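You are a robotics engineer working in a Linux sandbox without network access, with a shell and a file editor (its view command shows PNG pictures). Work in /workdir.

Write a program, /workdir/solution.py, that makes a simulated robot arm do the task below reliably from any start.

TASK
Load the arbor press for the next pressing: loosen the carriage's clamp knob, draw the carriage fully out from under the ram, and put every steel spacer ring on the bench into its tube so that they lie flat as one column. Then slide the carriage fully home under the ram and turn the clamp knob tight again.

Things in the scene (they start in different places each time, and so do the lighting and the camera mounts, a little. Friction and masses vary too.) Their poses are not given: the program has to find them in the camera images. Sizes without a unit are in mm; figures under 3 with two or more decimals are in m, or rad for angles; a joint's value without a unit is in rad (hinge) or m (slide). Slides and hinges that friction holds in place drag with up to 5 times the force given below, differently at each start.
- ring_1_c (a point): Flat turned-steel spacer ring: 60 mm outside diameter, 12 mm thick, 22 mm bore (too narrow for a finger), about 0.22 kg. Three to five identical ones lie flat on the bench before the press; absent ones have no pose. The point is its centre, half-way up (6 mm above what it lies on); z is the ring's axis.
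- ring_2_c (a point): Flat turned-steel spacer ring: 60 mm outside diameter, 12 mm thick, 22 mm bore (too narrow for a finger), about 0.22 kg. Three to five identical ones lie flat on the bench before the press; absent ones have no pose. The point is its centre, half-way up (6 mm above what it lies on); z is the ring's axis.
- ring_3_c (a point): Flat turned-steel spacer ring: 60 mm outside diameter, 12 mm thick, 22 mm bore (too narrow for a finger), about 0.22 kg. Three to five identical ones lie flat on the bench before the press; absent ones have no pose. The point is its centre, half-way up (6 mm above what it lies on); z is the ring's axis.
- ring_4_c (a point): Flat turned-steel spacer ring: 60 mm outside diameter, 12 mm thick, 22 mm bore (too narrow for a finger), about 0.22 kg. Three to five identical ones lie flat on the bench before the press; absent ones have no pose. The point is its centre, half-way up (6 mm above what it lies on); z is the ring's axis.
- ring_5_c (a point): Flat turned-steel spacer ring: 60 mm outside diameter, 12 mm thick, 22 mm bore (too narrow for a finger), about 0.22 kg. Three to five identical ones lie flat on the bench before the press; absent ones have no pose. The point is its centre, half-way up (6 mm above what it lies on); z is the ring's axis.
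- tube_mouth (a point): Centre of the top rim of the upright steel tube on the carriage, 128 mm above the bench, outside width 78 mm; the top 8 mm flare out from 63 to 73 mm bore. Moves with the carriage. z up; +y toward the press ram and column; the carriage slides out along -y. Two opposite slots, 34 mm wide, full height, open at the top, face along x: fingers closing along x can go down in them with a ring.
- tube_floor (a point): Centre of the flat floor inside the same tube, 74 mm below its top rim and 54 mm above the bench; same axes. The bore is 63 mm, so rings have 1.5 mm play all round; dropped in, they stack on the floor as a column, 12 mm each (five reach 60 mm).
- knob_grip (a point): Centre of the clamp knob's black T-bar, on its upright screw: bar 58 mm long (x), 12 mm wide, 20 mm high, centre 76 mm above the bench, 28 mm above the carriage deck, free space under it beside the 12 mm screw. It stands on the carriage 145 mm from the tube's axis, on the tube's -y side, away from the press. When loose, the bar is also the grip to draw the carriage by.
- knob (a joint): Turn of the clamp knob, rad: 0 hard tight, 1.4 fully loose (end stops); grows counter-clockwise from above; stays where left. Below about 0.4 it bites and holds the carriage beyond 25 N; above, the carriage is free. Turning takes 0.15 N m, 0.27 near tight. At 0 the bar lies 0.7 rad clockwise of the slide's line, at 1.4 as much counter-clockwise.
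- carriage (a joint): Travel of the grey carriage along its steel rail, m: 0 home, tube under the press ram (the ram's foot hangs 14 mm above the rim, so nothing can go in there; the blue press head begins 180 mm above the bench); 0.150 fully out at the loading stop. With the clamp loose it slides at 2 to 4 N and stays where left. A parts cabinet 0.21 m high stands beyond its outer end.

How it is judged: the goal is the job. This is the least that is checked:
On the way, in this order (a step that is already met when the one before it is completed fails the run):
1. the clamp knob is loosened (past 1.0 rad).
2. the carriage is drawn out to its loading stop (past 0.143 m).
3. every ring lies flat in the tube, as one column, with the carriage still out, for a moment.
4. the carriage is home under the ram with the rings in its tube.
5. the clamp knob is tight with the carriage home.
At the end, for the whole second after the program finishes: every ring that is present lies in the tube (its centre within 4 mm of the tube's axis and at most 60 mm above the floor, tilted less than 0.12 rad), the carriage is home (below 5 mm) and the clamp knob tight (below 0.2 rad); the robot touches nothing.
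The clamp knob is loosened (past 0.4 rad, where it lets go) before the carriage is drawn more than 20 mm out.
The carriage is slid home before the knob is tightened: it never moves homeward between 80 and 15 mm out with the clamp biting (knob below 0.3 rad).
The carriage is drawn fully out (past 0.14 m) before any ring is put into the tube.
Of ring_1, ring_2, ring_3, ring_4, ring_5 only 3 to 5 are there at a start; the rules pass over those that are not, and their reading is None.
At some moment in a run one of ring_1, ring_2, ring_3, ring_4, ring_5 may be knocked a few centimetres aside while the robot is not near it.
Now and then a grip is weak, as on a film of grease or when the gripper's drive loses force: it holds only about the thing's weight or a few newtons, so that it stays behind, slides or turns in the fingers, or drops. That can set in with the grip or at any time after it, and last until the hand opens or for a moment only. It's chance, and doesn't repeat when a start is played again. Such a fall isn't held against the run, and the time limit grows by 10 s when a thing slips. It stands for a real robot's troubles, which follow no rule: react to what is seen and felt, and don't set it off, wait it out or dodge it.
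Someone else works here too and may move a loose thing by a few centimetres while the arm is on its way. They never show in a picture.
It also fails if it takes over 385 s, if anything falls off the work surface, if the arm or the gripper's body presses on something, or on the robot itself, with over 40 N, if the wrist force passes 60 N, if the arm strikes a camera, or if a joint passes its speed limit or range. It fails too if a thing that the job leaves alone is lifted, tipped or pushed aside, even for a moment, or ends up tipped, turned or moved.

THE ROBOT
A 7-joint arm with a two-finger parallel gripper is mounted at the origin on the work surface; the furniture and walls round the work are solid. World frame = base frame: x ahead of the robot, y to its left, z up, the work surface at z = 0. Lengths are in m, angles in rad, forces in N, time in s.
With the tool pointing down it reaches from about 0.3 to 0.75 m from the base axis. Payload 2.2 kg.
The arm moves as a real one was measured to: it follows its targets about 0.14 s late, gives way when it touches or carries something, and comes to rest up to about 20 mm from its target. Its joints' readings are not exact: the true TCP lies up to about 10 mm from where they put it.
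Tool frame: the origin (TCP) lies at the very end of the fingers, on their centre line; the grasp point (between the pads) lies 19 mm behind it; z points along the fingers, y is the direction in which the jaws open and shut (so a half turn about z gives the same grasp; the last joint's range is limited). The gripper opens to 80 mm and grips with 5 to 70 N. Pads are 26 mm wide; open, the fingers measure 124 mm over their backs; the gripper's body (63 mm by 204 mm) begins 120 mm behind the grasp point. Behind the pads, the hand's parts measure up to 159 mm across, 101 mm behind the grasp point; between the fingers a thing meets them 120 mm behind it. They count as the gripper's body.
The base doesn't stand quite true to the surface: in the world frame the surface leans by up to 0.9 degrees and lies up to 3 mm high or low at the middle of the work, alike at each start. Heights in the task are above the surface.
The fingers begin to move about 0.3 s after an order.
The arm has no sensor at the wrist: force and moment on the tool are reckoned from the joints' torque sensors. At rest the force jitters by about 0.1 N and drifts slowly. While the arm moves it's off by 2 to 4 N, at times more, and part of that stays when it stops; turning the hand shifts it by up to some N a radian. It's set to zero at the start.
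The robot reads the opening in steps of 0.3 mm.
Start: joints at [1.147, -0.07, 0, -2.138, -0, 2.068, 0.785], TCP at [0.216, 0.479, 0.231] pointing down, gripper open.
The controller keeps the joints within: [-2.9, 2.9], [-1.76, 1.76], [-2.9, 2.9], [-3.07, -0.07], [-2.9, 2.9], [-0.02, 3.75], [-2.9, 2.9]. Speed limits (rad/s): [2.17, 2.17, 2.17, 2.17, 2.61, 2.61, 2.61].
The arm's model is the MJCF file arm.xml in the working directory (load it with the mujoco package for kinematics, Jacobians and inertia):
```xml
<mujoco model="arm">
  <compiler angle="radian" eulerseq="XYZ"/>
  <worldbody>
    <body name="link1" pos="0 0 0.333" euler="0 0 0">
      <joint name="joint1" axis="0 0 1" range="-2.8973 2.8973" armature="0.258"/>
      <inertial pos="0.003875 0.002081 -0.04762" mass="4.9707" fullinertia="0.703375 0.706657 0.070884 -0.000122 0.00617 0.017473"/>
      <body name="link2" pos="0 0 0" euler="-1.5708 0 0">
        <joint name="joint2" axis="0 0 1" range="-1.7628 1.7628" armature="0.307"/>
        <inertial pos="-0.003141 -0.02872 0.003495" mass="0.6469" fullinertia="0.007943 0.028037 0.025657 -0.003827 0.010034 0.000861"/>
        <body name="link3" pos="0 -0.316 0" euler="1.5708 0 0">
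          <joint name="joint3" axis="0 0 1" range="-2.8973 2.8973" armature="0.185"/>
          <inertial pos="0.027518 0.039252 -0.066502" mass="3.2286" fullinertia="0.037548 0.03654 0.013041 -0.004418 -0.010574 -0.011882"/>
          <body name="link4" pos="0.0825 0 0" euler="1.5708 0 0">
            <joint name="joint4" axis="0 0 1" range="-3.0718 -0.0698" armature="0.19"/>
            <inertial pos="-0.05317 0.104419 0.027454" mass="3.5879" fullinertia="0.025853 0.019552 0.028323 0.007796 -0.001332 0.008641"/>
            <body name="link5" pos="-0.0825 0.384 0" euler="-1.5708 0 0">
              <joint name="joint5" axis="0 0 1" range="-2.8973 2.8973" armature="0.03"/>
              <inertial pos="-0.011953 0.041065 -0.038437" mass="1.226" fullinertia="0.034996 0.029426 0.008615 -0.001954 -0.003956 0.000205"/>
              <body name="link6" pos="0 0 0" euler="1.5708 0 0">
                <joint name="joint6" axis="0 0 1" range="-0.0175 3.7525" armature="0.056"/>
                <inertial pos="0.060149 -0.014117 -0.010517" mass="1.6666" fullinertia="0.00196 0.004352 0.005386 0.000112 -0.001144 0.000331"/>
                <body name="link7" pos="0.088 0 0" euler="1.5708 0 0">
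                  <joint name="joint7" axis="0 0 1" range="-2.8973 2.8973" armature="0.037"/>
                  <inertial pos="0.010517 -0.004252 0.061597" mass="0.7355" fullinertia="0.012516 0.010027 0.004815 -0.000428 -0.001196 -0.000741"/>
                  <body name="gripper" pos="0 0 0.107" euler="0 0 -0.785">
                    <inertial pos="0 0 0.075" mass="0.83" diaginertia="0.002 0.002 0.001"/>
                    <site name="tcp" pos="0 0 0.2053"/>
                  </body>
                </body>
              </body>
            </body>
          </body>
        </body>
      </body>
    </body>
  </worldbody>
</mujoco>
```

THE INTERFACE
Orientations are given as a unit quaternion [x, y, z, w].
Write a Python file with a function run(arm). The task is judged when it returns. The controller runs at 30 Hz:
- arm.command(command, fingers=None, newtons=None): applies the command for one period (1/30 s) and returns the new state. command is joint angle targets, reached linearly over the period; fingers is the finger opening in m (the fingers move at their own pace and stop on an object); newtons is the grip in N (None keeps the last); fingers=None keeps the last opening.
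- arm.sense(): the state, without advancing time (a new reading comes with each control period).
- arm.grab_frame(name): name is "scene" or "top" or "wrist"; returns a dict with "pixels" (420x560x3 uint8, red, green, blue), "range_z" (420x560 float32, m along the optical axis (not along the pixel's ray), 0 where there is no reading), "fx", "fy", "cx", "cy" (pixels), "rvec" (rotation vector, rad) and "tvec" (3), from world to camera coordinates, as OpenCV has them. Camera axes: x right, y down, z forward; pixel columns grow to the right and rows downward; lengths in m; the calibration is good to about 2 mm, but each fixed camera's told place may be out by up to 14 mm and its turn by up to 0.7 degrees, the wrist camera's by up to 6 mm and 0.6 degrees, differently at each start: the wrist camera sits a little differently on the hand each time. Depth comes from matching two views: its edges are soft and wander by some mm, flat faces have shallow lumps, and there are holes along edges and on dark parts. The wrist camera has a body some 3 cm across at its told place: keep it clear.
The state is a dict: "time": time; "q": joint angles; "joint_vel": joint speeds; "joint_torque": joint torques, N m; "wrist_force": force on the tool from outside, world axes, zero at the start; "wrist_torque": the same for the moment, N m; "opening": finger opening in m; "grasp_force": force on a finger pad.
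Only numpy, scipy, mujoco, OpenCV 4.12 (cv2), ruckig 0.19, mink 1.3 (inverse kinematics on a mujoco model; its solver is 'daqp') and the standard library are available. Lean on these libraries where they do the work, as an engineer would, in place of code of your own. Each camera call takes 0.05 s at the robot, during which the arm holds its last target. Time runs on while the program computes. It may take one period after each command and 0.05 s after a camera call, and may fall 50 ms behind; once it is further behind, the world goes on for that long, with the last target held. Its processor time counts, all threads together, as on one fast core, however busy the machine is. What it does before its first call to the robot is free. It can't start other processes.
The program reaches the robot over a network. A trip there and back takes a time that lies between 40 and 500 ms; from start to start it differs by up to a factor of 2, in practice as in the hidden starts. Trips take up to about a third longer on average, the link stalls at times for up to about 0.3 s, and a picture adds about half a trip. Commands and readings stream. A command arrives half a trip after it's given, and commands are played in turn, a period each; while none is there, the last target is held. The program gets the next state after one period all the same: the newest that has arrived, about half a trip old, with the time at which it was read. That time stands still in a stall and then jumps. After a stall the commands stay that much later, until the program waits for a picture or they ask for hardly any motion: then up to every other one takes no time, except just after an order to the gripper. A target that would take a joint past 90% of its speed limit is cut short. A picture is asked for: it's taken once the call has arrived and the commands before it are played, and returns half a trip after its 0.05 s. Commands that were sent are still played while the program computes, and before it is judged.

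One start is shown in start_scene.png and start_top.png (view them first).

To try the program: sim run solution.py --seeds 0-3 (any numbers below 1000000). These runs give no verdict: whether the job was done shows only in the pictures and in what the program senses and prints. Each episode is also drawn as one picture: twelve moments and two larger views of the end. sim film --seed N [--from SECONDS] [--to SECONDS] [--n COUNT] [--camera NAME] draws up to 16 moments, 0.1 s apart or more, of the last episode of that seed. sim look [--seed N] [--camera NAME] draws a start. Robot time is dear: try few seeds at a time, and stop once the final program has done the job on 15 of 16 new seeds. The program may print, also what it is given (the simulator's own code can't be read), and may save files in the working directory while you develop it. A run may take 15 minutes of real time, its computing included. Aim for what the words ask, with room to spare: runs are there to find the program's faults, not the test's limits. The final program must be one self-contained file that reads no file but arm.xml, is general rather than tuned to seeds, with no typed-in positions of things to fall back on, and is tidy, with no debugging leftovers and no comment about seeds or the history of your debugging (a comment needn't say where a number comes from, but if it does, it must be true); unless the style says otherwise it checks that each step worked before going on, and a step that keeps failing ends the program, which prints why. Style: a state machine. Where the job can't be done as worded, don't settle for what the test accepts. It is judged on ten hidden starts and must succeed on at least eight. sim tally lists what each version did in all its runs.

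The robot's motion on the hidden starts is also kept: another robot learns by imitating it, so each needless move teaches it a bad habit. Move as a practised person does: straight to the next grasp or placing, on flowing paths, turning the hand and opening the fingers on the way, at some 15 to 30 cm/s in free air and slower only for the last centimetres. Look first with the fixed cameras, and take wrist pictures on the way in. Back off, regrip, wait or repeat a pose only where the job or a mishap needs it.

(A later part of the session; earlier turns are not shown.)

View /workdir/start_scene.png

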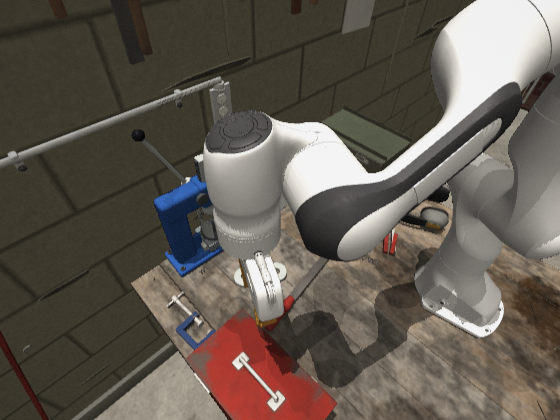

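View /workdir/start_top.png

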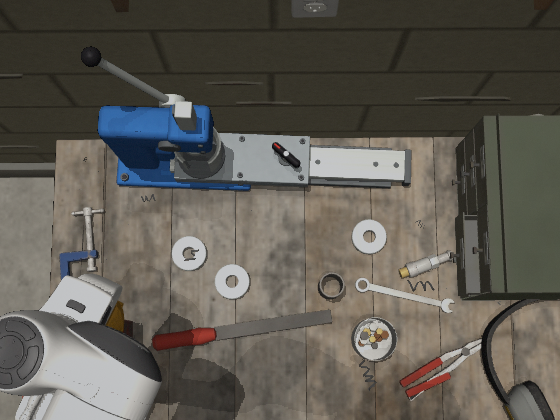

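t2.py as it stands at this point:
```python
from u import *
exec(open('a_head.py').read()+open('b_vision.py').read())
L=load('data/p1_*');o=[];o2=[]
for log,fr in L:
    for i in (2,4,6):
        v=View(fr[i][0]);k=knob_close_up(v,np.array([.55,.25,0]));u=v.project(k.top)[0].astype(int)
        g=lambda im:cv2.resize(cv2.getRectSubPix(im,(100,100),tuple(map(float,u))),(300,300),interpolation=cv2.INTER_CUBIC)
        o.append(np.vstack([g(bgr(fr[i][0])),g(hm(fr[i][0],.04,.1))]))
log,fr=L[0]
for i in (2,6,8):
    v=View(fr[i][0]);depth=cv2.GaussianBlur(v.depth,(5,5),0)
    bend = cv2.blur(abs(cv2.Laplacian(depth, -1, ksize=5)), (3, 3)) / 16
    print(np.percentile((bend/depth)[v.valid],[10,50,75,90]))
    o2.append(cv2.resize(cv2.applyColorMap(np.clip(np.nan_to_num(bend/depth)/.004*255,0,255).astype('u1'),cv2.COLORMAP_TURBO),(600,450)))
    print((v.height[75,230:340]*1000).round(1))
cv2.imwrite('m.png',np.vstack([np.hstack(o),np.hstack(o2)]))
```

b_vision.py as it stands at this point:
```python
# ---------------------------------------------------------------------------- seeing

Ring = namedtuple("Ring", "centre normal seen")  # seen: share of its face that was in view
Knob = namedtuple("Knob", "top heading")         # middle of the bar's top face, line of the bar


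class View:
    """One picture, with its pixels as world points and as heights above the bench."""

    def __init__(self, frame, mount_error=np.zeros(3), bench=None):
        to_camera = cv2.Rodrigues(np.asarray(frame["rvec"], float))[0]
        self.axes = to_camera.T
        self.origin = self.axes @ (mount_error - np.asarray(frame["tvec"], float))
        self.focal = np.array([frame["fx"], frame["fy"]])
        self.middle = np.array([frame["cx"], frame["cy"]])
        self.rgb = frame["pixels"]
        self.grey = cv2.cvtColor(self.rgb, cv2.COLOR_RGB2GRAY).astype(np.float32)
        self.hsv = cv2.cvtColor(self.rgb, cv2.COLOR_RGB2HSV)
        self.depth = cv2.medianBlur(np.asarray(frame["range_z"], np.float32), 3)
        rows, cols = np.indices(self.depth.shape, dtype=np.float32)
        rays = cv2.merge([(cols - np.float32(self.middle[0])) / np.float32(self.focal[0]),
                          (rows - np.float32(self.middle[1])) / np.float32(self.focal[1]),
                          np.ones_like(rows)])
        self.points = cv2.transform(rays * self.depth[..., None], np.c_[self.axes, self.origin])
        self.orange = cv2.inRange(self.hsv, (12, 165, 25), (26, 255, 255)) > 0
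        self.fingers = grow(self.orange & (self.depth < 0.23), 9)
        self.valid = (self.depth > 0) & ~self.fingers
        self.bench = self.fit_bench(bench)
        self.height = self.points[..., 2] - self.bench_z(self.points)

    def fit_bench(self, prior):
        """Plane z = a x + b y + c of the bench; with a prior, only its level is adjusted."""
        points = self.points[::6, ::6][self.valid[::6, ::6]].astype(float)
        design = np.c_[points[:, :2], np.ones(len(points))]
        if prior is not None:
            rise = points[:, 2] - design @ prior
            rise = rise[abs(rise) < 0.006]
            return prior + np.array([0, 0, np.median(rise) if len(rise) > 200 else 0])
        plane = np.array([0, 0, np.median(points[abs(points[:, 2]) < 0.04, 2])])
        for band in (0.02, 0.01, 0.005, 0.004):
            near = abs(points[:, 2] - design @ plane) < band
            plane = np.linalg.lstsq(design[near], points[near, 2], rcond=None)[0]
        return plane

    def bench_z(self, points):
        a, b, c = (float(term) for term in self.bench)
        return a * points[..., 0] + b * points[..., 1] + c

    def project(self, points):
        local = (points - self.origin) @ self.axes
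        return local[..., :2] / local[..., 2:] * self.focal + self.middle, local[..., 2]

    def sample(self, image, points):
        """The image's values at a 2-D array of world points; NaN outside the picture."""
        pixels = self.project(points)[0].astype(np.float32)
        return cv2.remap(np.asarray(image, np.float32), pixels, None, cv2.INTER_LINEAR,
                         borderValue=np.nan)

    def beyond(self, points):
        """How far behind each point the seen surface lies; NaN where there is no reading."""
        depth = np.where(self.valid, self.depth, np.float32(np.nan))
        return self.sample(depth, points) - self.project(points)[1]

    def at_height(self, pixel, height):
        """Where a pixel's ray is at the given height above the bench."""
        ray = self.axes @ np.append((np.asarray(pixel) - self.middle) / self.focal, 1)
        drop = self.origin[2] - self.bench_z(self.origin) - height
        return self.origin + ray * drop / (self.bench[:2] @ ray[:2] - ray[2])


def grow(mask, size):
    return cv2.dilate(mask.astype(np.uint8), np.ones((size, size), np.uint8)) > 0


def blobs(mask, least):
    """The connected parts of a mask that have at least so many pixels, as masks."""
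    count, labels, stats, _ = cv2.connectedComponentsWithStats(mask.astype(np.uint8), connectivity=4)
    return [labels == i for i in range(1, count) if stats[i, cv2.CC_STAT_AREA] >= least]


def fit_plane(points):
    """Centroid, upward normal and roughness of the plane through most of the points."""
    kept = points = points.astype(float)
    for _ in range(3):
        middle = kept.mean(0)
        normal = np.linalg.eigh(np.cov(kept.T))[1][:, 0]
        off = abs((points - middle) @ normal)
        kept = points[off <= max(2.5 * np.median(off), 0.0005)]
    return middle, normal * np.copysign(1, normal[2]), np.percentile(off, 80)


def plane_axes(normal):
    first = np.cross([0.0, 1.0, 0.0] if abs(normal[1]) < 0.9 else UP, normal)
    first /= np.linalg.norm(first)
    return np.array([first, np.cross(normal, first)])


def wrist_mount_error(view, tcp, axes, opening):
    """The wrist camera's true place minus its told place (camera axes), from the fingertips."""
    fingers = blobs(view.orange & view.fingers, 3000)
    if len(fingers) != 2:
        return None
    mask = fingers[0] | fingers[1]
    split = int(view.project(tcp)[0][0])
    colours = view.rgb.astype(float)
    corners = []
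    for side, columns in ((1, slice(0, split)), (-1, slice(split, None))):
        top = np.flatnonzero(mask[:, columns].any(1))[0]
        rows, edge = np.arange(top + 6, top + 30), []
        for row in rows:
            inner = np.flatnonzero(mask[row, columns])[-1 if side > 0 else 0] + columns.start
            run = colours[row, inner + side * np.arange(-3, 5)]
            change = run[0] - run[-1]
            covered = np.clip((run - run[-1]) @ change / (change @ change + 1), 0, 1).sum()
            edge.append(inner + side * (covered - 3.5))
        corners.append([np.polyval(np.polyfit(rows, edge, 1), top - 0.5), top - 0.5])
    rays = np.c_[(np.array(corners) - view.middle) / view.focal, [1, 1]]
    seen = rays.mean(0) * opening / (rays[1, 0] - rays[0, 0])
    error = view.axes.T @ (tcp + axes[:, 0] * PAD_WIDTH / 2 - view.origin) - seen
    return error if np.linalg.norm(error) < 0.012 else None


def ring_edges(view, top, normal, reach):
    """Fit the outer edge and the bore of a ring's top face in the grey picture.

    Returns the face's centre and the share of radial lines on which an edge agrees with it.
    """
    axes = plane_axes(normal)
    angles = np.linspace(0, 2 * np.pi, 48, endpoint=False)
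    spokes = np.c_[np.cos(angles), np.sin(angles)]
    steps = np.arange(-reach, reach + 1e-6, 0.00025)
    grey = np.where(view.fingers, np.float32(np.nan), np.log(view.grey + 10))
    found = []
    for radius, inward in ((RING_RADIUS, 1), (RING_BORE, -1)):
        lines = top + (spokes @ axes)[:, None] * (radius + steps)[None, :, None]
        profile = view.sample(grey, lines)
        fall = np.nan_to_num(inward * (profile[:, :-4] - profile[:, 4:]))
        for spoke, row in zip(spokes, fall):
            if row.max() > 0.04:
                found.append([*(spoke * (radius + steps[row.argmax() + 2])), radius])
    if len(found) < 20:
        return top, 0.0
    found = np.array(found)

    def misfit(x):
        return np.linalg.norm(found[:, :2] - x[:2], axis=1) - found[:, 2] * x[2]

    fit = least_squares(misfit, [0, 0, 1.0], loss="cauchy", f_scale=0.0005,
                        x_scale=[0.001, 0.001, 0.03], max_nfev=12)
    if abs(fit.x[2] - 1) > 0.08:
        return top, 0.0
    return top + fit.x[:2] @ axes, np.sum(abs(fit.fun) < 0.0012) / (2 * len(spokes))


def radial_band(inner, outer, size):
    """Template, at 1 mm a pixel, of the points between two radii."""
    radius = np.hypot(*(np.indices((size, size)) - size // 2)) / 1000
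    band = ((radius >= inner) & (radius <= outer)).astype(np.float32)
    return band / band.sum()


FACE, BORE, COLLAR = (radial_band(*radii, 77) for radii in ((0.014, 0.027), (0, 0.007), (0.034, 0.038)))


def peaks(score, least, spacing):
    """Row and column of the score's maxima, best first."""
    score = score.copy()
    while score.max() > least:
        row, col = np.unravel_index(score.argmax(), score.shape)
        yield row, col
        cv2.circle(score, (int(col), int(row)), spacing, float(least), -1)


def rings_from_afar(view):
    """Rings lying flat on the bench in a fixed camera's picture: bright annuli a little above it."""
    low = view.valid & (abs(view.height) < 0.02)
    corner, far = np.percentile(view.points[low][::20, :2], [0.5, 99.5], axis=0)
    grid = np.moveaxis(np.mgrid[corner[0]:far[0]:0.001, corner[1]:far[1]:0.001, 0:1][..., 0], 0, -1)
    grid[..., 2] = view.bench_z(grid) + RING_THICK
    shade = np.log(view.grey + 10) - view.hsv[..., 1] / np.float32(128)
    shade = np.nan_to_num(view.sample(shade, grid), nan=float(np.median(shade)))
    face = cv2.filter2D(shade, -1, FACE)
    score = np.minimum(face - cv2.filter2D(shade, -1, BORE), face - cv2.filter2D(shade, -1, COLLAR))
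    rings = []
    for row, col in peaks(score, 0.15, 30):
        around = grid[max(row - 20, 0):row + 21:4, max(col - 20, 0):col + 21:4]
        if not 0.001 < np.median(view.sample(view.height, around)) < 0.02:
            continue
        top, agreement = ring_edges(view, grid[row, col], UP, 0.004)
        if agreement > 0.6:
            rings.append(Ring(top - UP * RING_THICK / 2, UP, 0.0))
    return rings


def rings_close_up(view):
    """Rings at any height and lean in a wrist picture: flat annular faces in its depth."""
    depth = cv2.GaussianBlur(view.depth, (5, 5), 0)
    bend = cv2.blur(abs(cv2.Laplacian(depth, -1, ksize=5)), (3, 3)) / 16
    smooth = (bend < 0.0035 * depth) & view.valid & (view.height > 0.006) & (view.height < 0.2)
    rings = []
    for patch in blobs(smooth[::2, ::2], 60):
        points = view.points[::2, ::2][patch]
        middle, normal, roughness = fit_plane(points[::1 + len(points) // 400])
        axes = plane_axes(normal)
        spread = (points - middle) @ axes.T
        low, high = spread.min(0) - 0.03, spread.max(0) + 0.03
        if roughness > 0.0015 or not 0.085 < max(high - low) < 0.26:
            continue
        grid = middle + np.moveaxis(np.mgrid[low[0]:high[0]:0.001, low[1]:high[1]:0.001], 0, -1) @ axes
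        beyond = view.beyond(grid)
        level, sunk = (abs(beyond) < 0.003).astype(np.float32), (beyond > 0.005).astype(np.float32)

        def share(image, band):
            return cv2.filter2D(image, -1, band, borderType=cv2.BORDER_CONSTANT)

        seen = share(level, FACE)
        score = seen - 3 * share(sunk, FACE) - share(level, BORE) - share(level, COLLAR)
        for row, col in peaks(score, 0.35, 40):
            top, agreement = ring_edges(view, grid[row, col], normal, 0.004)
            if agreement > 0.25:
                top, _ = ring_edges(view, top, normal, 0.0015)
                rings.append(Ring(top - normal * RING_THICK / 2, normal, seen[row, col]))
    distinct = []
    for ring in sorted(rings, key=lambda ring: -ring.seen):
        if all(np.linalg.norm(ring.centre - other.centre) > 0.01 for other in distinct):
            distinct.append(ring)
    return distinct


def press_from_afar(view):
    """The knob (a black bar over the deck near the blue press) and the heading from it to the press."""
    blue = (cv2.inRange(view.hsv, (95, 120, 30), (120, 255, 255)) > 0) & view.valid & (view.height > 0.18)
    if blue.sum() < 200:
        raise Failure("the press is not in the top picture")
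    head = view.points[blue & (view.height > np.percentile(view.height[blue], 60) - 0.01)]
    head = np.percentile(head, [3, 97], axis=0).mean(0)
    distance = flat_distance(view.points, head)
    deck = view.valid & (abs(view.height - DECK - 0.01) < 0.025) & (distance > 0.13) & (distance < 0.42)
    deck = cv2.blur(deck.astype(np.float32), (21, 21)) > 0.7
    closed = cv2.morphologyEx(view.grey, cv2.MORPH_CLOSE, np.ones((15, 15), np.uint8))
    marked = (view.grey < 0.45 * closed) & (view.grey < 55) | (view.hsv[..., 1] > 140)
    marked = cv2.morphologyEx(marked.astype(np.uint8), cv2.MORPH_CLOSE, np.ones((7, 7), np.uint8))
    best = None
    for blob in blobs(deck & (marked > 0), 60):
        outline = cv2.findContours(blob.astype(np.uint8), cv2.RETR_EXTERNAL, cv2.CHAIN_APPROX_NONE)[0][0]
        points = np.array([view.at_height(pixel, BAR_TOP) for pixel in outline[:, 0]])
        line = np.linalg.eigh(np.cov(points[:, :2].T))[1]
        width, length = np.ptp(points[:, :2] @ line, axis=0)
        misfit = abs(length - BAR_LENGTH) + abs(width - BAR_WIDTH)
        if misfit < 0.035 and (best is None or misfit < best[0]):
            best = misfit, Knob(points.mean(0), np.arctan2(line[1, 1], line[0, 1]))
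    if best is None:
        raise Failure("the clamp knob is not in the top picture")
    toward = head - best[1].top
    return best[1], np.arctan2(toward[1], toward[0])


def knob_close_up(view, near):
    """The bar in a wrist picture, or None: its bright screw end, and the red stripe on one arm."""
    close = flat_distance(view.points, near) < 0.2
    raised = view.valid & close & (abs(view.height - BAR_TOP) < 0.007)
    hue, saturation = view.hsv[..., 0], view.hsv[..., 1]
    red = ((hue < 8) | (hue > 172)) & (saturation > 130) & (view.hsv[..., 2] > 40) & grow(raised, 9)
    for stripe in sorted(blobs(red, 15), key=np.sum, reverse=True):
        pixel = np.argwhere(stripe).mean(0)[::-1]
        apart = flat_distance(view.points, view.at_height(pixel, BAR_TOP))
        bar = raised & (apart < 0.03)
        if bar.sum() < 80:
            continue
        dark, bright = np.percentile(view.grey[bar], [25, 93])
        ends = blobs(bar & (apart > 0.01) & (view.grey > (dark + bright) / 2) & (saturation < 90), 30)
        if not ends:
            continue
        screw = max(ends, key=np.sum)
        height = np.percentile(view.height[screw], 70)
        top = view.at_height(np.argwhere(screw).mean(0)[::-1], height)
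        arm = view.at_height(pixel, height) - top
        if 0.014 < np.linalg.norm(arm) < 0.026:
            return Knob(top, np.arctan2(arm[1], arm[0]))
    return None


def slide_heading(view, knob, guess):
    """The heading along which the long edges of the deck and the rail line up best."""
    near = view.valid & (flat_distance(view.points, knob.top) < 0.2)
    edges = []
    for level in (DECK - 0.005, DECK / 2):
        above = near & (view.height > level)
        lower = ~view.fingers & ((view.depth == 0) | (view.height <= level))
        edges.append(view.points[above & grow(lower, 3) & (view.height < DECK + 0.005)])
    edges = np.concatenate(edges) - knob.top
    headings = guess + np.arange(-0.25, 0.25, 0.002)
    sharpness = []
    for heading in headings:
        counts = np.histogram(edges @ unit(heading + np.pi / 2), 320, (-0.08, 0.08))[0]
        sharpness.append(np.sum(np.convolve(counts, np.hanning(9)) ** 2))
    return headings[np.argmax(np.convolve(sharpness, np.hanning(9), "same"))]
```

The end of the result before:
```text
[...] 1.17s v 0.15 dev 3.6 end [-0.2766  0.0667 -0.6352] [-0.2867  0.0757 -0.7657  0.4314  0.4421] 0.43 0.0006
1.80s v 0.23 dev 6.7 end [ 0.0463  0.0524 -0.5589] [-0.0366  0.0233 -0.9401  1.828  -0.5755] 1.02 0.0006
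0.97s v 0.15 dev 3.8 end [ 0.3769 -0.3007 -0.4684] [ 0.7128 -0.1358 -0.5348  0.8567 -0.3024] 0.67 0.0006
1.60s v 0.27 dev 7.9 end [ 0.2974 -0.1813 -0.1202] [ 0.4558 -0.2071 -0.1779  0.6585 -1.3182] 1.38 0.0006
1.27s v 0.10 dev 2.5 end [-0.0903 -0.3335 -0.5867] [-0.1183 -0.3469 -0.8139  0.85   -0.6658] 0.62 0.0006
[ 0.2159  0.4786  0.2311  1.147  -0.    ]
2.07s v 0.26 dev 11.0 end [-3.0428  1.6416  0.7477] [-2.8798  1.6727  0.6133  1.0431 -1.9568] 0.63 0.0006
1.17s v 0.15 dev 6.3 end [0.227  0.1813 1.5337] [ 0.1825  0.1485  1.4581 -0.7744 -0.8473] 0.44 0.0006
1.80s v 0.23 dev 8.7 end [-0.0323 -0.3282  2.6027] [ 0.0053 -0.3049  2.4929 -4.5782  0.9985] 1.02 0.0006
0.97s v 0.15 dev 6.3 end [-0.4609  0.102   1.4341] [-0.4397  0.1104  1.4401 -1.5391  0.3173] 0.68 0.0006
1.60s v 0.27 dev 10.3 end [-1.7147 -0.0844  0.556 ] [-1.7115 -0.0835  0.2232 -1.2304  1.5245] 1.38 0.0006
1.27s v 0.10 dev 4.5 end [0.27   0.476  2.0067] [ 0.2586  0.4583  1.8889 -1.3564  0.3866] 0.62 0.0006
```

```bash
cd /workdir; python - <<'E'
s=open('b_vision.py').read()
a=s.index("    def fit_bench");b=s.index("    def bench_z")
s=s[:a]+'''    def fit_bench(self, prior):
        """Plane z = a x + b y + c of the bench; the prior stands if too little of it shows."""
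        points = self.points[::6, ::6][self.valid[::6, ::6]].astype(float)
        design = np.c_[points[:, :2], np.ones(len(points))]
        plane, bands = prior, (0.006, 0.003, 0.002)
        if prior is None:
            plane = np.array([0, 0, np.median(points[abs(points[:, 2]) < 0.04, 2])])
            bands = (0.02, 0.01, 0.005, 0.004)
        for band in bands:
            near = abs(points[:, 2] - design @ plane) < band
            if near.sum() < 400:
                break
            plane = np.linalg.lstsq(design[near], points[near, 2], rcond=None)[0]
        return plane

'''+s[b:]
open('b_vision.py','w').write(s)
E
cat > d_room.py <<'E'
# ---------------------------------------------------------------------------- keeping clear

def finger_outline(opening):
    """Points on the wedge-shaped fingers, in the tool frame."""
    return np.array([[x, side * (opening / 2 + out * min(0.005 + 0.42 * back, 0.04)), -back]
                     for back in (0, 0.01, 0.02, 0.035, 0.05, 0.07, 0.09) for side in (-1, 1)
                     for x in np.linspace(-0.5, 0.5, 5) * PAD_WIDTH for out in (0, 0.5, 1)])


HAND_OUTLINE = np.array(
    [[x, y, -0.139] for x in (-0.032, 0.032) for y in np.linspace(-0.102, 0.102, 11)]
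    + [[x, y, -0.12] for x in (-0.02, 0.02) for y in (-0.08, 0.08)]
    + [[x, y, -0.168] for x in (0.058, 0.09) for y in (-0.018, 0.018)])  # the wrist camera
RING_OUTLINE = np.array([RING_RADIUS * unit(angle) + 0.003 * UP for angle in np.arange(12) * np.pi / 6])


class HeightMap:
    """How high things stand above the bench, on a grid over the arm's reach."""

    CELL, CORNER, SHAPE = 0.002, np.array([0.0, -0.4]), (400, 560)
    TALL = 0.15  # what stands higher is fixed, and stays in the map once seen

    def __init__(self):
        self.heights = np.zeros(self.SHAPE, np.float32)

    def cells(self, points):
        index = np.rint((points[..., :2] - self.CORNER) / self.CELL).astype(int)
        return tuple(np.clip(index[..., axis], 0, self.SHAPE[axis] - 1) for axis in (0, 1))

    def note(self, points, heights):
        fresh = np.full(self.SHAPE, -1, np.float32)
        np.maximum.at(fresh, self.cells(points), np.maximum(heights, 0))
        keep = (fresh < 0) | (self.heights > np.maximum(fresh, self.TALL))
        self.heights = np.where(keep, self.heights, fresh)

    def with_discs(self, *discs):
        """A copy in which each (centre, radius, height) is drawn."""
        copy = HeightMap()
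        copy.heights = self.heights.copy()
        for centre, radius, height in discs:
            row, col = self.cells(centre)
            cv2.circle(copy.heights, (int(col), int(row)), round(radius / self.CELL), float(height), -1)
        return copy

    def headroom(self, points, margin):
        """For each row of points (z above the bench), the least gap over anything within the margin."""
        size = 2 * round(margin / self.CELL) + 1
        grown = cv2.dilate(self.heights, cv2.getStructuringElement(cv2.MORPH_ELLIPSE, (size, size)))
        return np.min(points[..., 2] - grown[self.cells(points)], axis=-1)


E
cat > e_task.py <<'E'
# ---------------------------------------------------------------------------- the job

KNOB_LEAN = 0.17      # the hand leans away from the press head while it works the knob
KNOB_LOOSE = 1.27
KNOB_OPENING, KNOB_GRIP = 0.044, 70
RING_OPENINGS, RING_GRIP = (0.073, 0.067), 50
TIP_BELOW_CENTRE = 0.0035  # how far the fingertips reach past the middle of a ring
TRIES = 4


class Job:
    """The state machine. Each state does one step, checks it, and returns the next state."""

    def __init__(self, arm):
        self.robot = Robot(arm)
        self.map = HeightMap()
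        self.mount_errors = []
        self.view = None
        self.overview = None       # the top picture, until it is lined up with the wrist camera
        self.knob = None
        self.home = None           # the knob's place with the carriage home
        self.heading = None        # of the slide, toward the press
        self.tube = None           # centre of the tube's mouth
        self.rings = []            # rings known to lie outside the tube
        self.total = self.loaded = 0
        self.target = None         # the ring being fetched
        self.in_hand = None        # its centre relative to the TCP
        self.free_spots = []
        self.search_spots = []
        self.closing = False       # the tube is full: the carriage is to go home
        self.mishaps = Counter()

    def run(self):
        state = self.survey
        while state:
            state = state()

    def again(self, why, state):
        """Note a mishap and go on with the given state, unless it keeps happening."""
        self.mishaps[why] += 1
        if self.mishaps[why] >= TRIES:
            raise Failure(f"{why} ({TRIES} times)")
        print(f"{self.robot.state['time']:.1f} s: {why}")
        return state

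    # ---- what is known

    @property
    def along(self):
        """Unit vector up the slide toward the press, on the slightly leaning bench."""
        return unit(self.heading) + UP * (self.view.bench[:2] @ unit(self.heading)[:2])

    @property
    def travel(self):
        return (self.home - self.knob.top) @ unit(self.heading)

    @property
    def knob_turn(self):
        return wrap(self.knob.heading - self.heading, np.pi) + KNOB_IN_LINE

    def above_bench(self, point, height):
        return np.array([point[0], point[1], self.view.bench_z(point) + height])

    def look(self, holding=False):
        """Take a wrist picture. With an empty hand it also updates the map and the rings."""
        robot = self.robot
        frame = robot.picture("wrist")
        bench = self.view.bench if self.view else None
        if not holding and robot.opening > 0.07 and len(self.mount_errors) < 3:
            error = wrist_mount_error(View(frame, bench=bench), *robot.tool_frame(), robot.opening)
            if error is not None:
                self.mount_errors.append(error)
        if not self.mount_errors:
            raise Failure("the wrist camera does not show the fingertips")
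        view = self.view = View(frame, np.median(self.mount_errors, axis=0), bench)
        if not holding:
            self.map.note(view.points[view.valid], view.height[view.valid])
            self.note_rings([ring for ring in rings_close_up(view) if not self.in_tube(ring)])

    def in_tube(self, ring):
        return self.tube is not None and flat_distance(ring.centre, self.tube) < 0.025

    def note_rings(self, found):
        """Add the rings just found; drop the remembered ones they replace or whose place is bare."""
        def stale(ring):
            face = ring.centre + ring.normal * RING_THICK / 2 + 0.7 * RING_OUTLINE[None] * [1, 1, 0]
            bare = np.mean(self.view.beyond(face) > 0.008) > 0.4 and ring.normal[2] > 0.98
            return bare or any(np.linalg.norm(ring.centre - new.centre) < 0.045 for new in found)

        self.rings = found + [ring for ring in self.rings if not stale(ring)]

    def sight_knob(self):
        knob = knob_close_up(self.view, self.knob.top)
        if knob:
            self.knob = knob
            if self.overview:
                self.line_up_overview()
            self.tube = knob.top + KNOB_TO_TUBE * self.along + (TUBE_RIM - BAR_TOP) * UP
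        return knob is not None

    def line_up_overview(self):
        """With the knob's first close-up, bring what the top camera saw into the wrist camera's frame."""
        top, knob, rings, start = self.overview
        self.overview, self.home = None, self.knob.top
        self.heading = slide_heading(self.view, self.knob, self.heading)
        self.top_offset = self.knob.top - knob.top
        share = np.clip(top.points[..., :2] @ start[:2] / (start[:2] @ start[:2]), 0, 1)
        robot_itself = flat_distance(top.points, share[..., None] * start[:2]) < 0.16
        standing = top.valid & (top.height > 0.025) & ~robot_itself
        self.map.note(top.points[standing] + self.top_offset, top.height[standing])
        self.map.note(self.view.points[self.view.valid], self.view.height[self.view.valid])
        self.add_distant_rings(rings)

    def add_distant_rings(self, rings):
        for ring in rings:
            centre = self.above_bench(ring.centre + self.top_offset, RING_THICK / 2)
            if all(flat_distance(centre, known.centre) > 0.05 for known in self.rings):
                self.rings.append(ring._replace(centre=centre))

    # ---- choosing grasps and paths

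    def obstacles(self, without=None):
        """The height map with the known things drawn in, and one ring left out."""
        discs = [(ring.centre, RING_RADIUS, RING_THICK) for ring in self.rings if not ring.seen]
        if without:
            discs.append((without.centre, RING_RADIUS + 0.004, 0))
        if self.tube is not None:
            discs.append((self.tube, TUBE_RADIUS, TUBE_RIM))
        return self.map.with_discs(*discs)

    def placed(self, outline, poses):
        """The outline's points at each pose, with z as height above the bench."""
        angles = np.c_[poses[:, 3], np.full(len(poses), np.pi), poses[:, 4]]
        points = poses[:, None, :3] + outline @ Rotation.from_euler("ZXY", angles).inv().as_matrix()
        points[..., 2] -= self.view.bench_z(points)
        return points

    def grasp_for(self, ring):
        """(cost, pose, opening) of the grasp that turns the hand least and still has room."""
        yaws = self.heading + np.arange(-16, 17) * 0.1
        roll = ring.normal[0] * np.sin(yaws) - ring.normal[1] * np.cos(yaws)
        pitch = -np.arcsin(ring.normal[0] * np.cos(yaws) + ring.normal[1] * np.sin(yaws))
        tilts = np.clip(pitch, -0.5, 0.5) * (ring.normal[2] < 0.997)
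        poses = np.array([pose_at(ring.centre, yaw, tilt) for yaw, tilt in zip(yaws, tilts)])
        poses[:, :3] += [TIP_BELOW_CENTRE * tool_axes(pose)[:, 2] for pose in poses]
        room = self.obstacles(without=ring)
        effort = abs(yaws - self.heading) + 4 * abs(roll) * (ring.normal[2] < 0.997)
        hand = self.placed(HAND_OUTLINE, poses)
        for margin, cost in ((0.018, 0.6), (0.01, 2), (0.002, 20)):
            effort += cost * (room.headroom(hand, margin) < 0.005)
        options = []
        for rank, opening in enumerate(RING_OPENINGS):
            fingers = self.placed(finger_outline(opening), poses)
            costs = effort + 0.7 * rank
            for margin, cost in ((0.006, 0.5), (0.004, 1), (0.002, 2), (0, 8)):
                costs += cost * (room.headroom(fingers, margin) < -0.003)
            options.append((costs.min(), poses[costs.argmin()], opening))
        return min(options, key=lambda option: option[0])

    def route(self, goal, rise_to, carrying=False):
        """Poses along the most direct clear way to the goal, first going straight up to a height."""
        start = self.robot.pose
        lifted = shifted(start, UP * max(self.above_bench(start, rise_to)[2] - start[2], 0))
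        low, high = sorted((lifted, goal), key=lambda pose: pose[2])
        span = max(flat_distance(low, high), 1e-3)

        def between(share, z):
            return np.r_[high[:2] + share * (low[:2] - high[:2]), z, high[3:] + share * (low[3:] - high[3:])]

        shoulder = between(min(0.1 / span, 1), high[2])
        ways = [[], [shoulder], [between(1, high[2])]]
        for aside in (0.04, 0.08):
            ways.append([shifted(between(0.6, high[2]), -aside * unit(self.heading))])
        for extra in (0.04, 0.12):
            ways.append([shifted(end, UP * (high[2] + extra - end[2])) for end in (lifted, goal)])
        tips = finger_outline(0.076)[::2]
        tips = np.r_[tips, RING_OUTLINE] if carrying else tips
        room, best = self.obstacles(), None
        for way in ways:
            poses = plan(start, [Leg(lifted, blend=0.022)] + [Leg(pose) for pose in way + [goal]])
            under_way = poses[flat_distance(poses, start) > 0.006][::2]
            if not len(under_way):
                return poses
            gap = min(room.headroom(self.placed(tips, under_way), 0.004).min(),
                      room.headroom(self.placed(HAND_OUTLINE, under_way), 0.01).min())
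            if gap > 0.004:
                return poses
            if best is None or gap > best[0]:
                best = gap, poses
        return best[1]

    def bump(self, newtons):
        """A test that comes true when the force on the tool has changed by so much."""
        before = self.robot.force
        return lambda: np.linalg.norm(self.robot.force - before) > newtons

    def ease_off(self):
        """After a bump, take the target back to where the hand is."""
        self.robot.move(Leg(self.robot.actual(), 0.15))

    def go(self, goal, rise_to):
        """Travel with an empty hand; False if it met something."""
        arrived = self.robot.follow(self.route(goal, rise_to), stop=self.bump(16))
        if not arrived:
            self.ease_off()
            self.robot.move(Leg(shifted(self.robot.pose, 0.03 * UP), 0.1))
        return arrived

    def close_on(self, size):
        """Wait for the ordered fingers to stop; True if they hold something of about that size."""
        robot = self.robot
        robot.wait(2.0, until=lambda: robot.state["grasp_force"] > 20 or robot.opening < size - 0.006)
        return abs(robot.opening - size) < 0.004

    # ---- states: the carriage and its knob

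    def survey(self):
        """Find the press, the knob and the rings with the top camera."""
        top = View(self.robot.picture("top"))
        rings = rings_from_afar(top)
        self.knob, self.heading = press_from_afar(top)
        self.overview = top, self.knob, rings, self.robot.pose
        self.total = len(rings)
        self.look()
        return self.find_knob

    def knob_pose(self, tip_height):
        yaw = self.heading + self.knob_turn - KNOB_IN_LINE
        return pose_at(self.knob.top + (tip_height - BAR_TOP) * UP, yaw, KNOB_LEAN)

    def find_knob(self):
        """Go over the knob and see it from close by."""
        robot = self.robot
        hover = shifted(self.knob_pose(0.16), -0.012 * unit(self.heading))
        if self.overview:
            arrived = robot.move(Leg(hover), stop=self.bump(16))
        else:
            arrived = self.go(hover, rise_to=0.15)
        self.look()
        if not arrived or not self.sight_knob():
            return self.again("the knob was not found", self.find_knob)
        return self.grip_knob

    def grip_knob(self):
        """Come down astride the bar and close on it."""
        robot = self.robot
        grip, over = self.knob_pose(0.064), self.knob_pose(0.105)
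        legs = [Leg(over, 0.22, 0.02), Leg(grip, 0.1)]
        if robot.pose[2] < over[2]:
            astride = flat_distance(robot.pose, grip) < 0.015 and abs(robot.pose[3] - grip[3]) < 0.35
            rise = Leg(shifted(robot.pose, UP * (over[2] - robot.pose[2])), 0.2, 0.012)
            legs = legs[1:] if astride else [rise] + legs
        robot.fingers(KNOB_OPENING, KNOB_GRIP)
        if not robot.move(*legs, stop=self.bump(14), finish=(0.0, KNOB_GRIP)):
            self.ease_off()
            return self.again("the hand bumped on its way to the knob", self.release_knob)
        self.free_force = robot.force
        robot.touching = True
        if not self.close_on(BAR_WIDTH) or abs(robot.actual()[2] - grip[2]) > 0.008:
            return self.again("the fingers missed the knob", self.release_knob)
        if self.closing and self.travel < 0.003:
            return self.tighten
        return self.loosen if self.knob_turn < 1.1 else self.slide

    def lost_bar(self):
        return abs(self.robot.opening - BAR_WIDTH) > 0.005

    def hand_turn(self):
        """The knob's turn, going by the hand that holds it."""
        return self.robot.actual()[3] - self.heading + KNOB_IN_LINE

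    def turned_to(self, pose, turn):
        return pose_at(pose[:3], self.heading + turn - KNOB_IN_LINE, KNOB_LEAN)

    def loosen(self):
        """Turn the knob loose, short of its end stop."""
        robot = self.robot
        held = robot.move(Leg(self.turned_to(robot.pose, KNOB_LOOSE), 0.24), stop=self.lost_bar)
        if not (held and robot.wait(1.0, until=lambda: self.hand_turn() > 1.1)) or self.lost_bar():
            return self.again("the knob did not turn loose", self.release_knob)
        return self.slide

    def slide(self):
        """Run the carriage out, or home, until its stop is felt."""
        robot = self.robot
        way = self.along if self.closing else -self.along
        distance = self.travel if self.closing else STROKE - self.travel
        start, drags = robot.pose, []

        def moved():
            return (robot.actual() - start)[:3] @ way

        def drag():
            return (self.free_force - robot.force) @ way

        def at_stop():
            running = np.median(drags) if drags else 12.0
            return moved() > distance - 0.012 and drag() > running + 6

        def watch():
            robot.load[:3] = way * np.clip(0.7 * drag(), 0, 22)  # make up for the arm's give
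            if 0.015 < moved() < distance - 0.012:
                drags.append(drag())
            return at_stop() or self.lost_bar() or np.linalg.norm(robot.force) > 38

        robot.move(Leg(shifted(start, way * distance), 0.15, 0.02),
                   Leg(shifted(start, way * (distance + 0.045)), 0.035), stop=watch)
        stopped, reached = at_stop() and not self.lost_bar(), moved()
        self.rest = shifted(start, way * reached)
        self.knob = self.knob._replace(top=self.knob.top + way * min(reached, distance))
        robot.load[:3] = 0
        if not stopped or reached > distance + 0.006:
            robot.move(Leg(self.rest))
            return self.again("the carriage was not felt at its stop", self.release_knob)
        return self.tighten if self.closing else self.release_knob

    def tighten(self):
        """Turn the knob against its tight stop."""
        robot = self.robot
        centre = robot.pose if self.rest is None else self.rest
        held = robot.move(Leg(self.turned_to(centre, 0.0), 0.24, 0.01),
                          Leg(self.turned_to(centre, -0.08), 0.06), stop=self.lost_bar)
        tight = held and robot.wait(1.0, until=lambda: self.hand_turn() < 0.06)
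        self.rest = self.turned_to(centre, self.hand_turn())
        if not tight:
            return self.again("the knob did not turn tight", self.release_knob)
        return self.release_knob

    def release_knob(self):
        """Let go of the bar, and see where the knob and the carriage were left."""
        robot = self.robot
        robot.fingers(0.06)
        if self.rest is not None:
            robot.move(Leg(self.rest))
        self.rest = None
        robot.wait(1.5, until=lambda: robot.opening > 0.02)
        robot.touching = False
        self.look()
        if not self.sight_knob():
            return self.again("the knob was not in the hand's view", self.find_knob)
        print(f"{robot.state['time']:.1f} s: carriage at {self.travel * 1000:.1f} mm, knob at {self.knob_turn:.2f} rad")
        if self.closing:
            if self.travel < 0.003 and self.knob_turn < 0.12:
                return self.withdraw
            return self.again("the carriage was not left home and clamped", self.grip_knob)
        if self.travel < STROKE - 0.004:
            return self.again("the carriage was not left fully out", self.grip_knob)
        self.mishaps.clear()
        return self.find_ring

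    def withdraw(self):
        """Lift the hand clear of the knob and the press."""
        up = shifted(self.robot.pose, 0.05 * UP)
        self.robot.move(Leg(up, blend=0.02), Leg(shifted(up, 0.04 * (UP - unit(self.heading)))))
        self.robot.wait(0.2)
        print(f"done: {self.loaded} rings in the tube, carriage home, knob tight")

    # ---- states: the rings

    def exit_height(self):
        """How high the fingertips must rise before the hand may move sideways."""
        pose = self.robot.pose
        tips = self.placed(finger_outline(0.076)[:30], pose[None])
        gap = self.obstacles().headroom(tips, 0.02)[0]
        return tips[..., 2].min() - gap + 0.024

    def find_ring(self):
        """Go over the handiest ring and see it from close by."""
        robot = self.robot
        if not self.rings:
            return self.search if self.loaded < self.total else self.check_column
        choices = [(self.grasp_for(ring), ring) for ring in self.rings]
        (_, grasp, opening), ring = min(choices, key=lambda choice: (
            choice[0][0] + 5 * flat_distance(choice[1].centre, robot.pose) - 50 * choice[1].centre[2]))
        hover = shifted(grasp, -0.07 * tool_axes(grasp)[:, 2])
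        gap = self.obstacles().headroom(self.placed(finger_outline(opening), hover[None]), 0.012)[0]
        robot.fingers(RING_OPENINGS[0])
        if not self.go(shifted(hover, UP * np.clip(0.015 - gap, 0, 0.08)), self.exit_height()):
            return self.again("the hand bumped on its way to a ring", self.find_ring)
        self.rings = [other for other in self.rings if other is not ring]
        remembered = list(self.rings)
        self.look()
        fresh = [new for new in self.rings if not any(new is old for old in remembered)]
        self.target = min(fresh, key=lambda new: np.linalg.norm(new.centre - ring.centre), default=None)
        if self.target is None or flat_distance(self.target.centre, ring.centre) > 0.055:
            return self.again("a ring was not where it had been seen", self.find_ring)
        return self.grip_ring

    def grip_ring(self):
        """Come down round the ring and close on it."""
        robot, ring = self.robot, self.target
        cost, grasp, opening = self.grasp_for(ring)
        if cost > 12:
            return self.again("there is no room to grip a ring", self.find_ring)
        back = -tool_axes(grasp)[:, 2]
        offset = np.linalg.norm(((grasp - robot.pose) * POSE_SCALE)[[0, 1, 3]])
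        lined_up = shifted(grasp, back * (0.03 if offset < 0.006 else robot.pose[2] - grasp[2] - 0.01))
        robot.fingers(opening, RING_GRIP)
        free = self.bump(5)
        arrived = robot.move(Leg(lined_up, 0.18, 0.015), Leg(shifted(grasp, back * 0.015), 0.18),
                             Leg(grasp, 0.06), stop=self.bump(9), finish=(0.0, RING_GRIP))
        robot.touching = True
        held = arrived and self.close_on(2 * RING_RADIUS) and robot.actual()[2] < grasp[2] + 0.004
        print('grip', cost, grasp, opening, robot.actual() - grasp, robot.opening, robot.force, ring)
        robot.touching = False
        if not held:
            self.ease_off()
            self.let_go()
            return self.again("the fingers missed a ring", self.find_ring)
        self.rings = [other for other in self.rings if other is not ring]
        self.map = self.map.with_discs((ring.centre, RING_RADIUS + 0.004, 0))
        if ring.centre[2] - self.view.bench_z(ring.centre) < 0.008:
            self.free_spots.append(grasp)
        return self.carry

    def let_go(self):
        robot = self.robot
        robot.load[:] = 0
        robot.fingers(RING_OPENINGS[0])
        robot.wait(2.0, until=lambda: robot.opening > 2 * RING_RADIUS + 0.001)

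    def lost_ring(self):
        return self.robot.opening < 2 * RING_RADIUS - 0.005

    def carry(self):
        """Bring the ring over the tube's mouth, and see there how the two stand to each other."""
        robot = self.robot
        robot.load[:3] = RING_WEIGHT * UP
        bumped = self.bump(16)
        hover = pose_at(self.tube + 0.016 * UP, self.heading)
        arrived = robot.follow(self.route(hover, self.exit_height() + 0.01, carrying=True),
                               stop=lambda: self.lost_ring() or bumped())
        if arrived:
            self.look(holding=True)
        tcp = robot.actual()[:3]
        held = [ring for ring in rings_close_up(self.view) if np.linalg.norm(ring.centre - tcp) < 0.03]
        print('held', held and (held[0].centre - tcp, held[0].normal, held[0].seen), robot.actual() - hover, robot.force, self.tube)
        self.in_hand = held[0].centre - tcp
        return self.insert

    def insert(self):
        """Lower the ring down the tube onto the column and let go."""
        robot = self.robot
        seat = TUBE_FLOOR + (self.loaded + 0.5) * RING_THICK - TUBE_RIM
        mouth = pose_at(self.tube - self.in_hand, self.heading)
        goal = shifted(mouth, seat * UP)
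        robot.touching = True
        arrived = robot.move(Leg(shifted(mouth, 0.01 * UP), 0.08), Leg(shifted(mouth, -0.004 * UP), 0.06),
                             Leg(shifted(goal, -0.002 * UP), 0.11), stop=self.bump(10))
        robot.wait(0.5)
        print('insert', arrived, robot.actual() - goal, robot.force, robot.opening)
        self.let_go()
        robot.touching = False
        self.loaded += 1
        return self.find_ring if self.loaded < 2 else self.check_column

    def check_column(self):
        self.go(pose_at(self.tube + 0.035 * UP - 0.07 * self.along, self.heading, 0.08), self.exit_height())
        self.look()
        print(self.sight_knob(), self.travel)
        self.closing = True
        return self.grip_knob


def run(arm):
    cv2.setNumThreads(1)
    try:
        Job(arm).run()
    except Failure as why:
        print(f"stopped: {why}")
E
sed -i 's/^        self.mishaps = Counter()/        self.mishaps = Counter()\n        self.rest = None/' e_task.py
cat > rec.py <<'E'

import pickle as _pk, time as _tm, traceback as _tb
class _Rec:
    def __init__(s,a): s.a=a;s.log=[];s.fr=[];s.job=None
    def sense(s): return s.a.sense()
    def command(s,q,f=None,n=None):
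        if 'HOOK' in globals(): f,n=HOOK(s,f,n)
        st=s.a.command(q,f,n);s.log.append((q.copy(),st,s.job.robot.pose.copy(),f));return st
    def grab_frame(s,n):
        f=s.a.grab_frame(n);s.fr.append((f,s.a.sense(),n,len(s.log),s.name,s.job.tube,list(s.job.mount_errors)));return f
def run(arm):
    cv2.setNumThreads(1);np.set_printoptions(precision=4,suppress=True,linewidth=200)
    r=_Rec(arm);j=r.job=Job(r);st=j.survey;r.marks=[]
    try:
        while st:
            r.name=st.__name__;r.marks.append((r.name,len(r.log),round(j.robot.state['time'],1)));st=st()
    except Exception: print(_tb.format_exc())
    print(' '.join(f'{n}@{t}' for n,i,t in r.marks));print('total',j.total,'mount',np.array(j.mount_errors)*1000)
    fn=f'/workdir/data/r_{_tm.time_ns()}.pkl';print(fn)
    _pk.dump(dict(log=r.log,fr=r.fr,marks=r.marks,map=j.map.heights,heading=j.heading),open(fn,'wb'))
E
cat > mk.sh <<'E'
cat a_head.py b_vision.py c_motion.py d_room.py e_task.py > solution.py; cat solution.py rec.py > dev.py
E
sh mk.sh; sim run dev.py --seeds 1
```

```text
seed 1: ran (35.92 s, 1.04 s of it while the program computed)
  peaks (forces smoothed over 0.04 s; joint_speed as a share of its limit): {'wrist_N': 22.52, 'joint_speed': 0.54}
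  printed:
    8.8 s: the carriage was not felt at its stop
    9.9 s: carriage at 150.6 mm, knob at 1.27 rad
    grip 0.0 [0.4017 0.2632 0.0089 1.6661 0.    ] 0.073 [-0.0006  0.0008  0.0002 -0.0019  0.    ] 0.055848 [2.0565 2.3323 2.0933] Ring(centre=array([0.4017, 0.2632, 0.0124]), normal=array([-0.0009, -0.0105,  0.9999]), seen=np.float32(1.0))
    14.7 s: the fingers missed a ring
    grip 0.0 [0.4011 0.2633 0.0089 1.6661 0.    ] 0.073 [ 0.0002  0.0002  0.001   0.0021 -0.0001] 0.056472 [1.0596 2.5186 1.0864] Ring(centre=array([0.4011, 0.2633, 0.0124]), normal=array([ 0.0063, -0.0127,  0.9999]), seen=np.float32(1.0))
    held (array([ 0.0002, -0.0001,  0.0025]), array([ 0.0076, -0.0172,  0.9998]), np.float32(0.975)) [-0.0002 -0.0005 -0.0002 -0.0007 -0.0012] [ 2.0163  1.6089 -2.7868] [0.5594 0.2674 0.1353]
    insert True [ 0.0001  0.0001 -0.0006  0.0004  0.    ] [ 2.1576  1.3366 -0.6878] 0.055848
    grip 0.0 [0.3358 0.3102 0.0096 1.6661 0.    ] 0.073 [ 0.0011 -0.0009  0.0007 -0.0004  0.001 ] 0.055848 [1.8733 2.7434 0.6971] Ring(centre=array([0.3358, 0.3102, 0.0131]), normal=array([ 0.0018, -0.0156,  0.9999]), seen=np.float32(1.0))
    27.0 s: the fingers missed a ring
    grip 0.0 [0.3367 0.3104 0.0096 1.6661 0.    ] 0.073 [ 0.0009 -0.0004  0.0008 -0.0013  0.0007] 0.055848 [1.8651 2.4029 1.0733] Ring(centre=array([0.3367, 0.3104, 0.0131]), normal=array([ 0.0029, -0.0125,  0.9999]), seen=np.float32(1.0))
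    30.8 s: the fingers missed a ring
    grip 0.0 [0.3374 0.3105 0.0096 1.6661 0.    ] 0.073 [ 0.0005 -0.0002  0.0008 -0.0006  0.0005] 0.055848 [0.6062 1.5997 0.9954] Ring(centre=array([0.3374, 0.3105, 0.0131]), normal=array([ 0.0022, -0.0148,  0.9999]), seen=np.float32(1.0))
    Traceback (most recent call last):
      File "/workdir/dev.py", line 1066, in run
        r.name=st.__name__;r.marks.append((r.name,len(r.log),round(j.robot.state['time'],1)));st=st()
                                                                                                 ~~^^
      File "/workdir/dev.py", line 989, in grip_ring
        return self.again("the fingers missed a ring", self.find_ring)
               ~~~~~~~~~~^^^^^^^^^^^^^^^^^^^^^^^^^^^^^^^^^^^^^^^^^^^^^
      File "/workdir/dev.py", line 622, in again
        raise Failure(f"{why} ({TRIES} times)")
    program.Failure: the fingers missed a ring (4 times)
    
    survey@0.0 find_knob@0.9 grip_knob@3.4 loosen@5.2 slide@6.7 release_knob@8.8 find_ring@9.9 grip_ring@12.1 find_ring@14.7 grip_ring@16.0 carry@17.6 insert@19.7 find_ring@22.2 grip_ring@24.6 find_ring@27.0 grip_ring@28.4 find_ring@30.8 grip_ring@32.0
    total 5 mount [[ 4.7333 -2.0001 -0.6813]
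     [ 4.7076 -1.9074  0.511 ]
     [ 4.5944 -1.9281 -0.372 ]]
    /workdir/data/r_1799219659738770359.pkl
seed 1 drawn, picture: /workdir/pics/film_7_1.png
1 run
```

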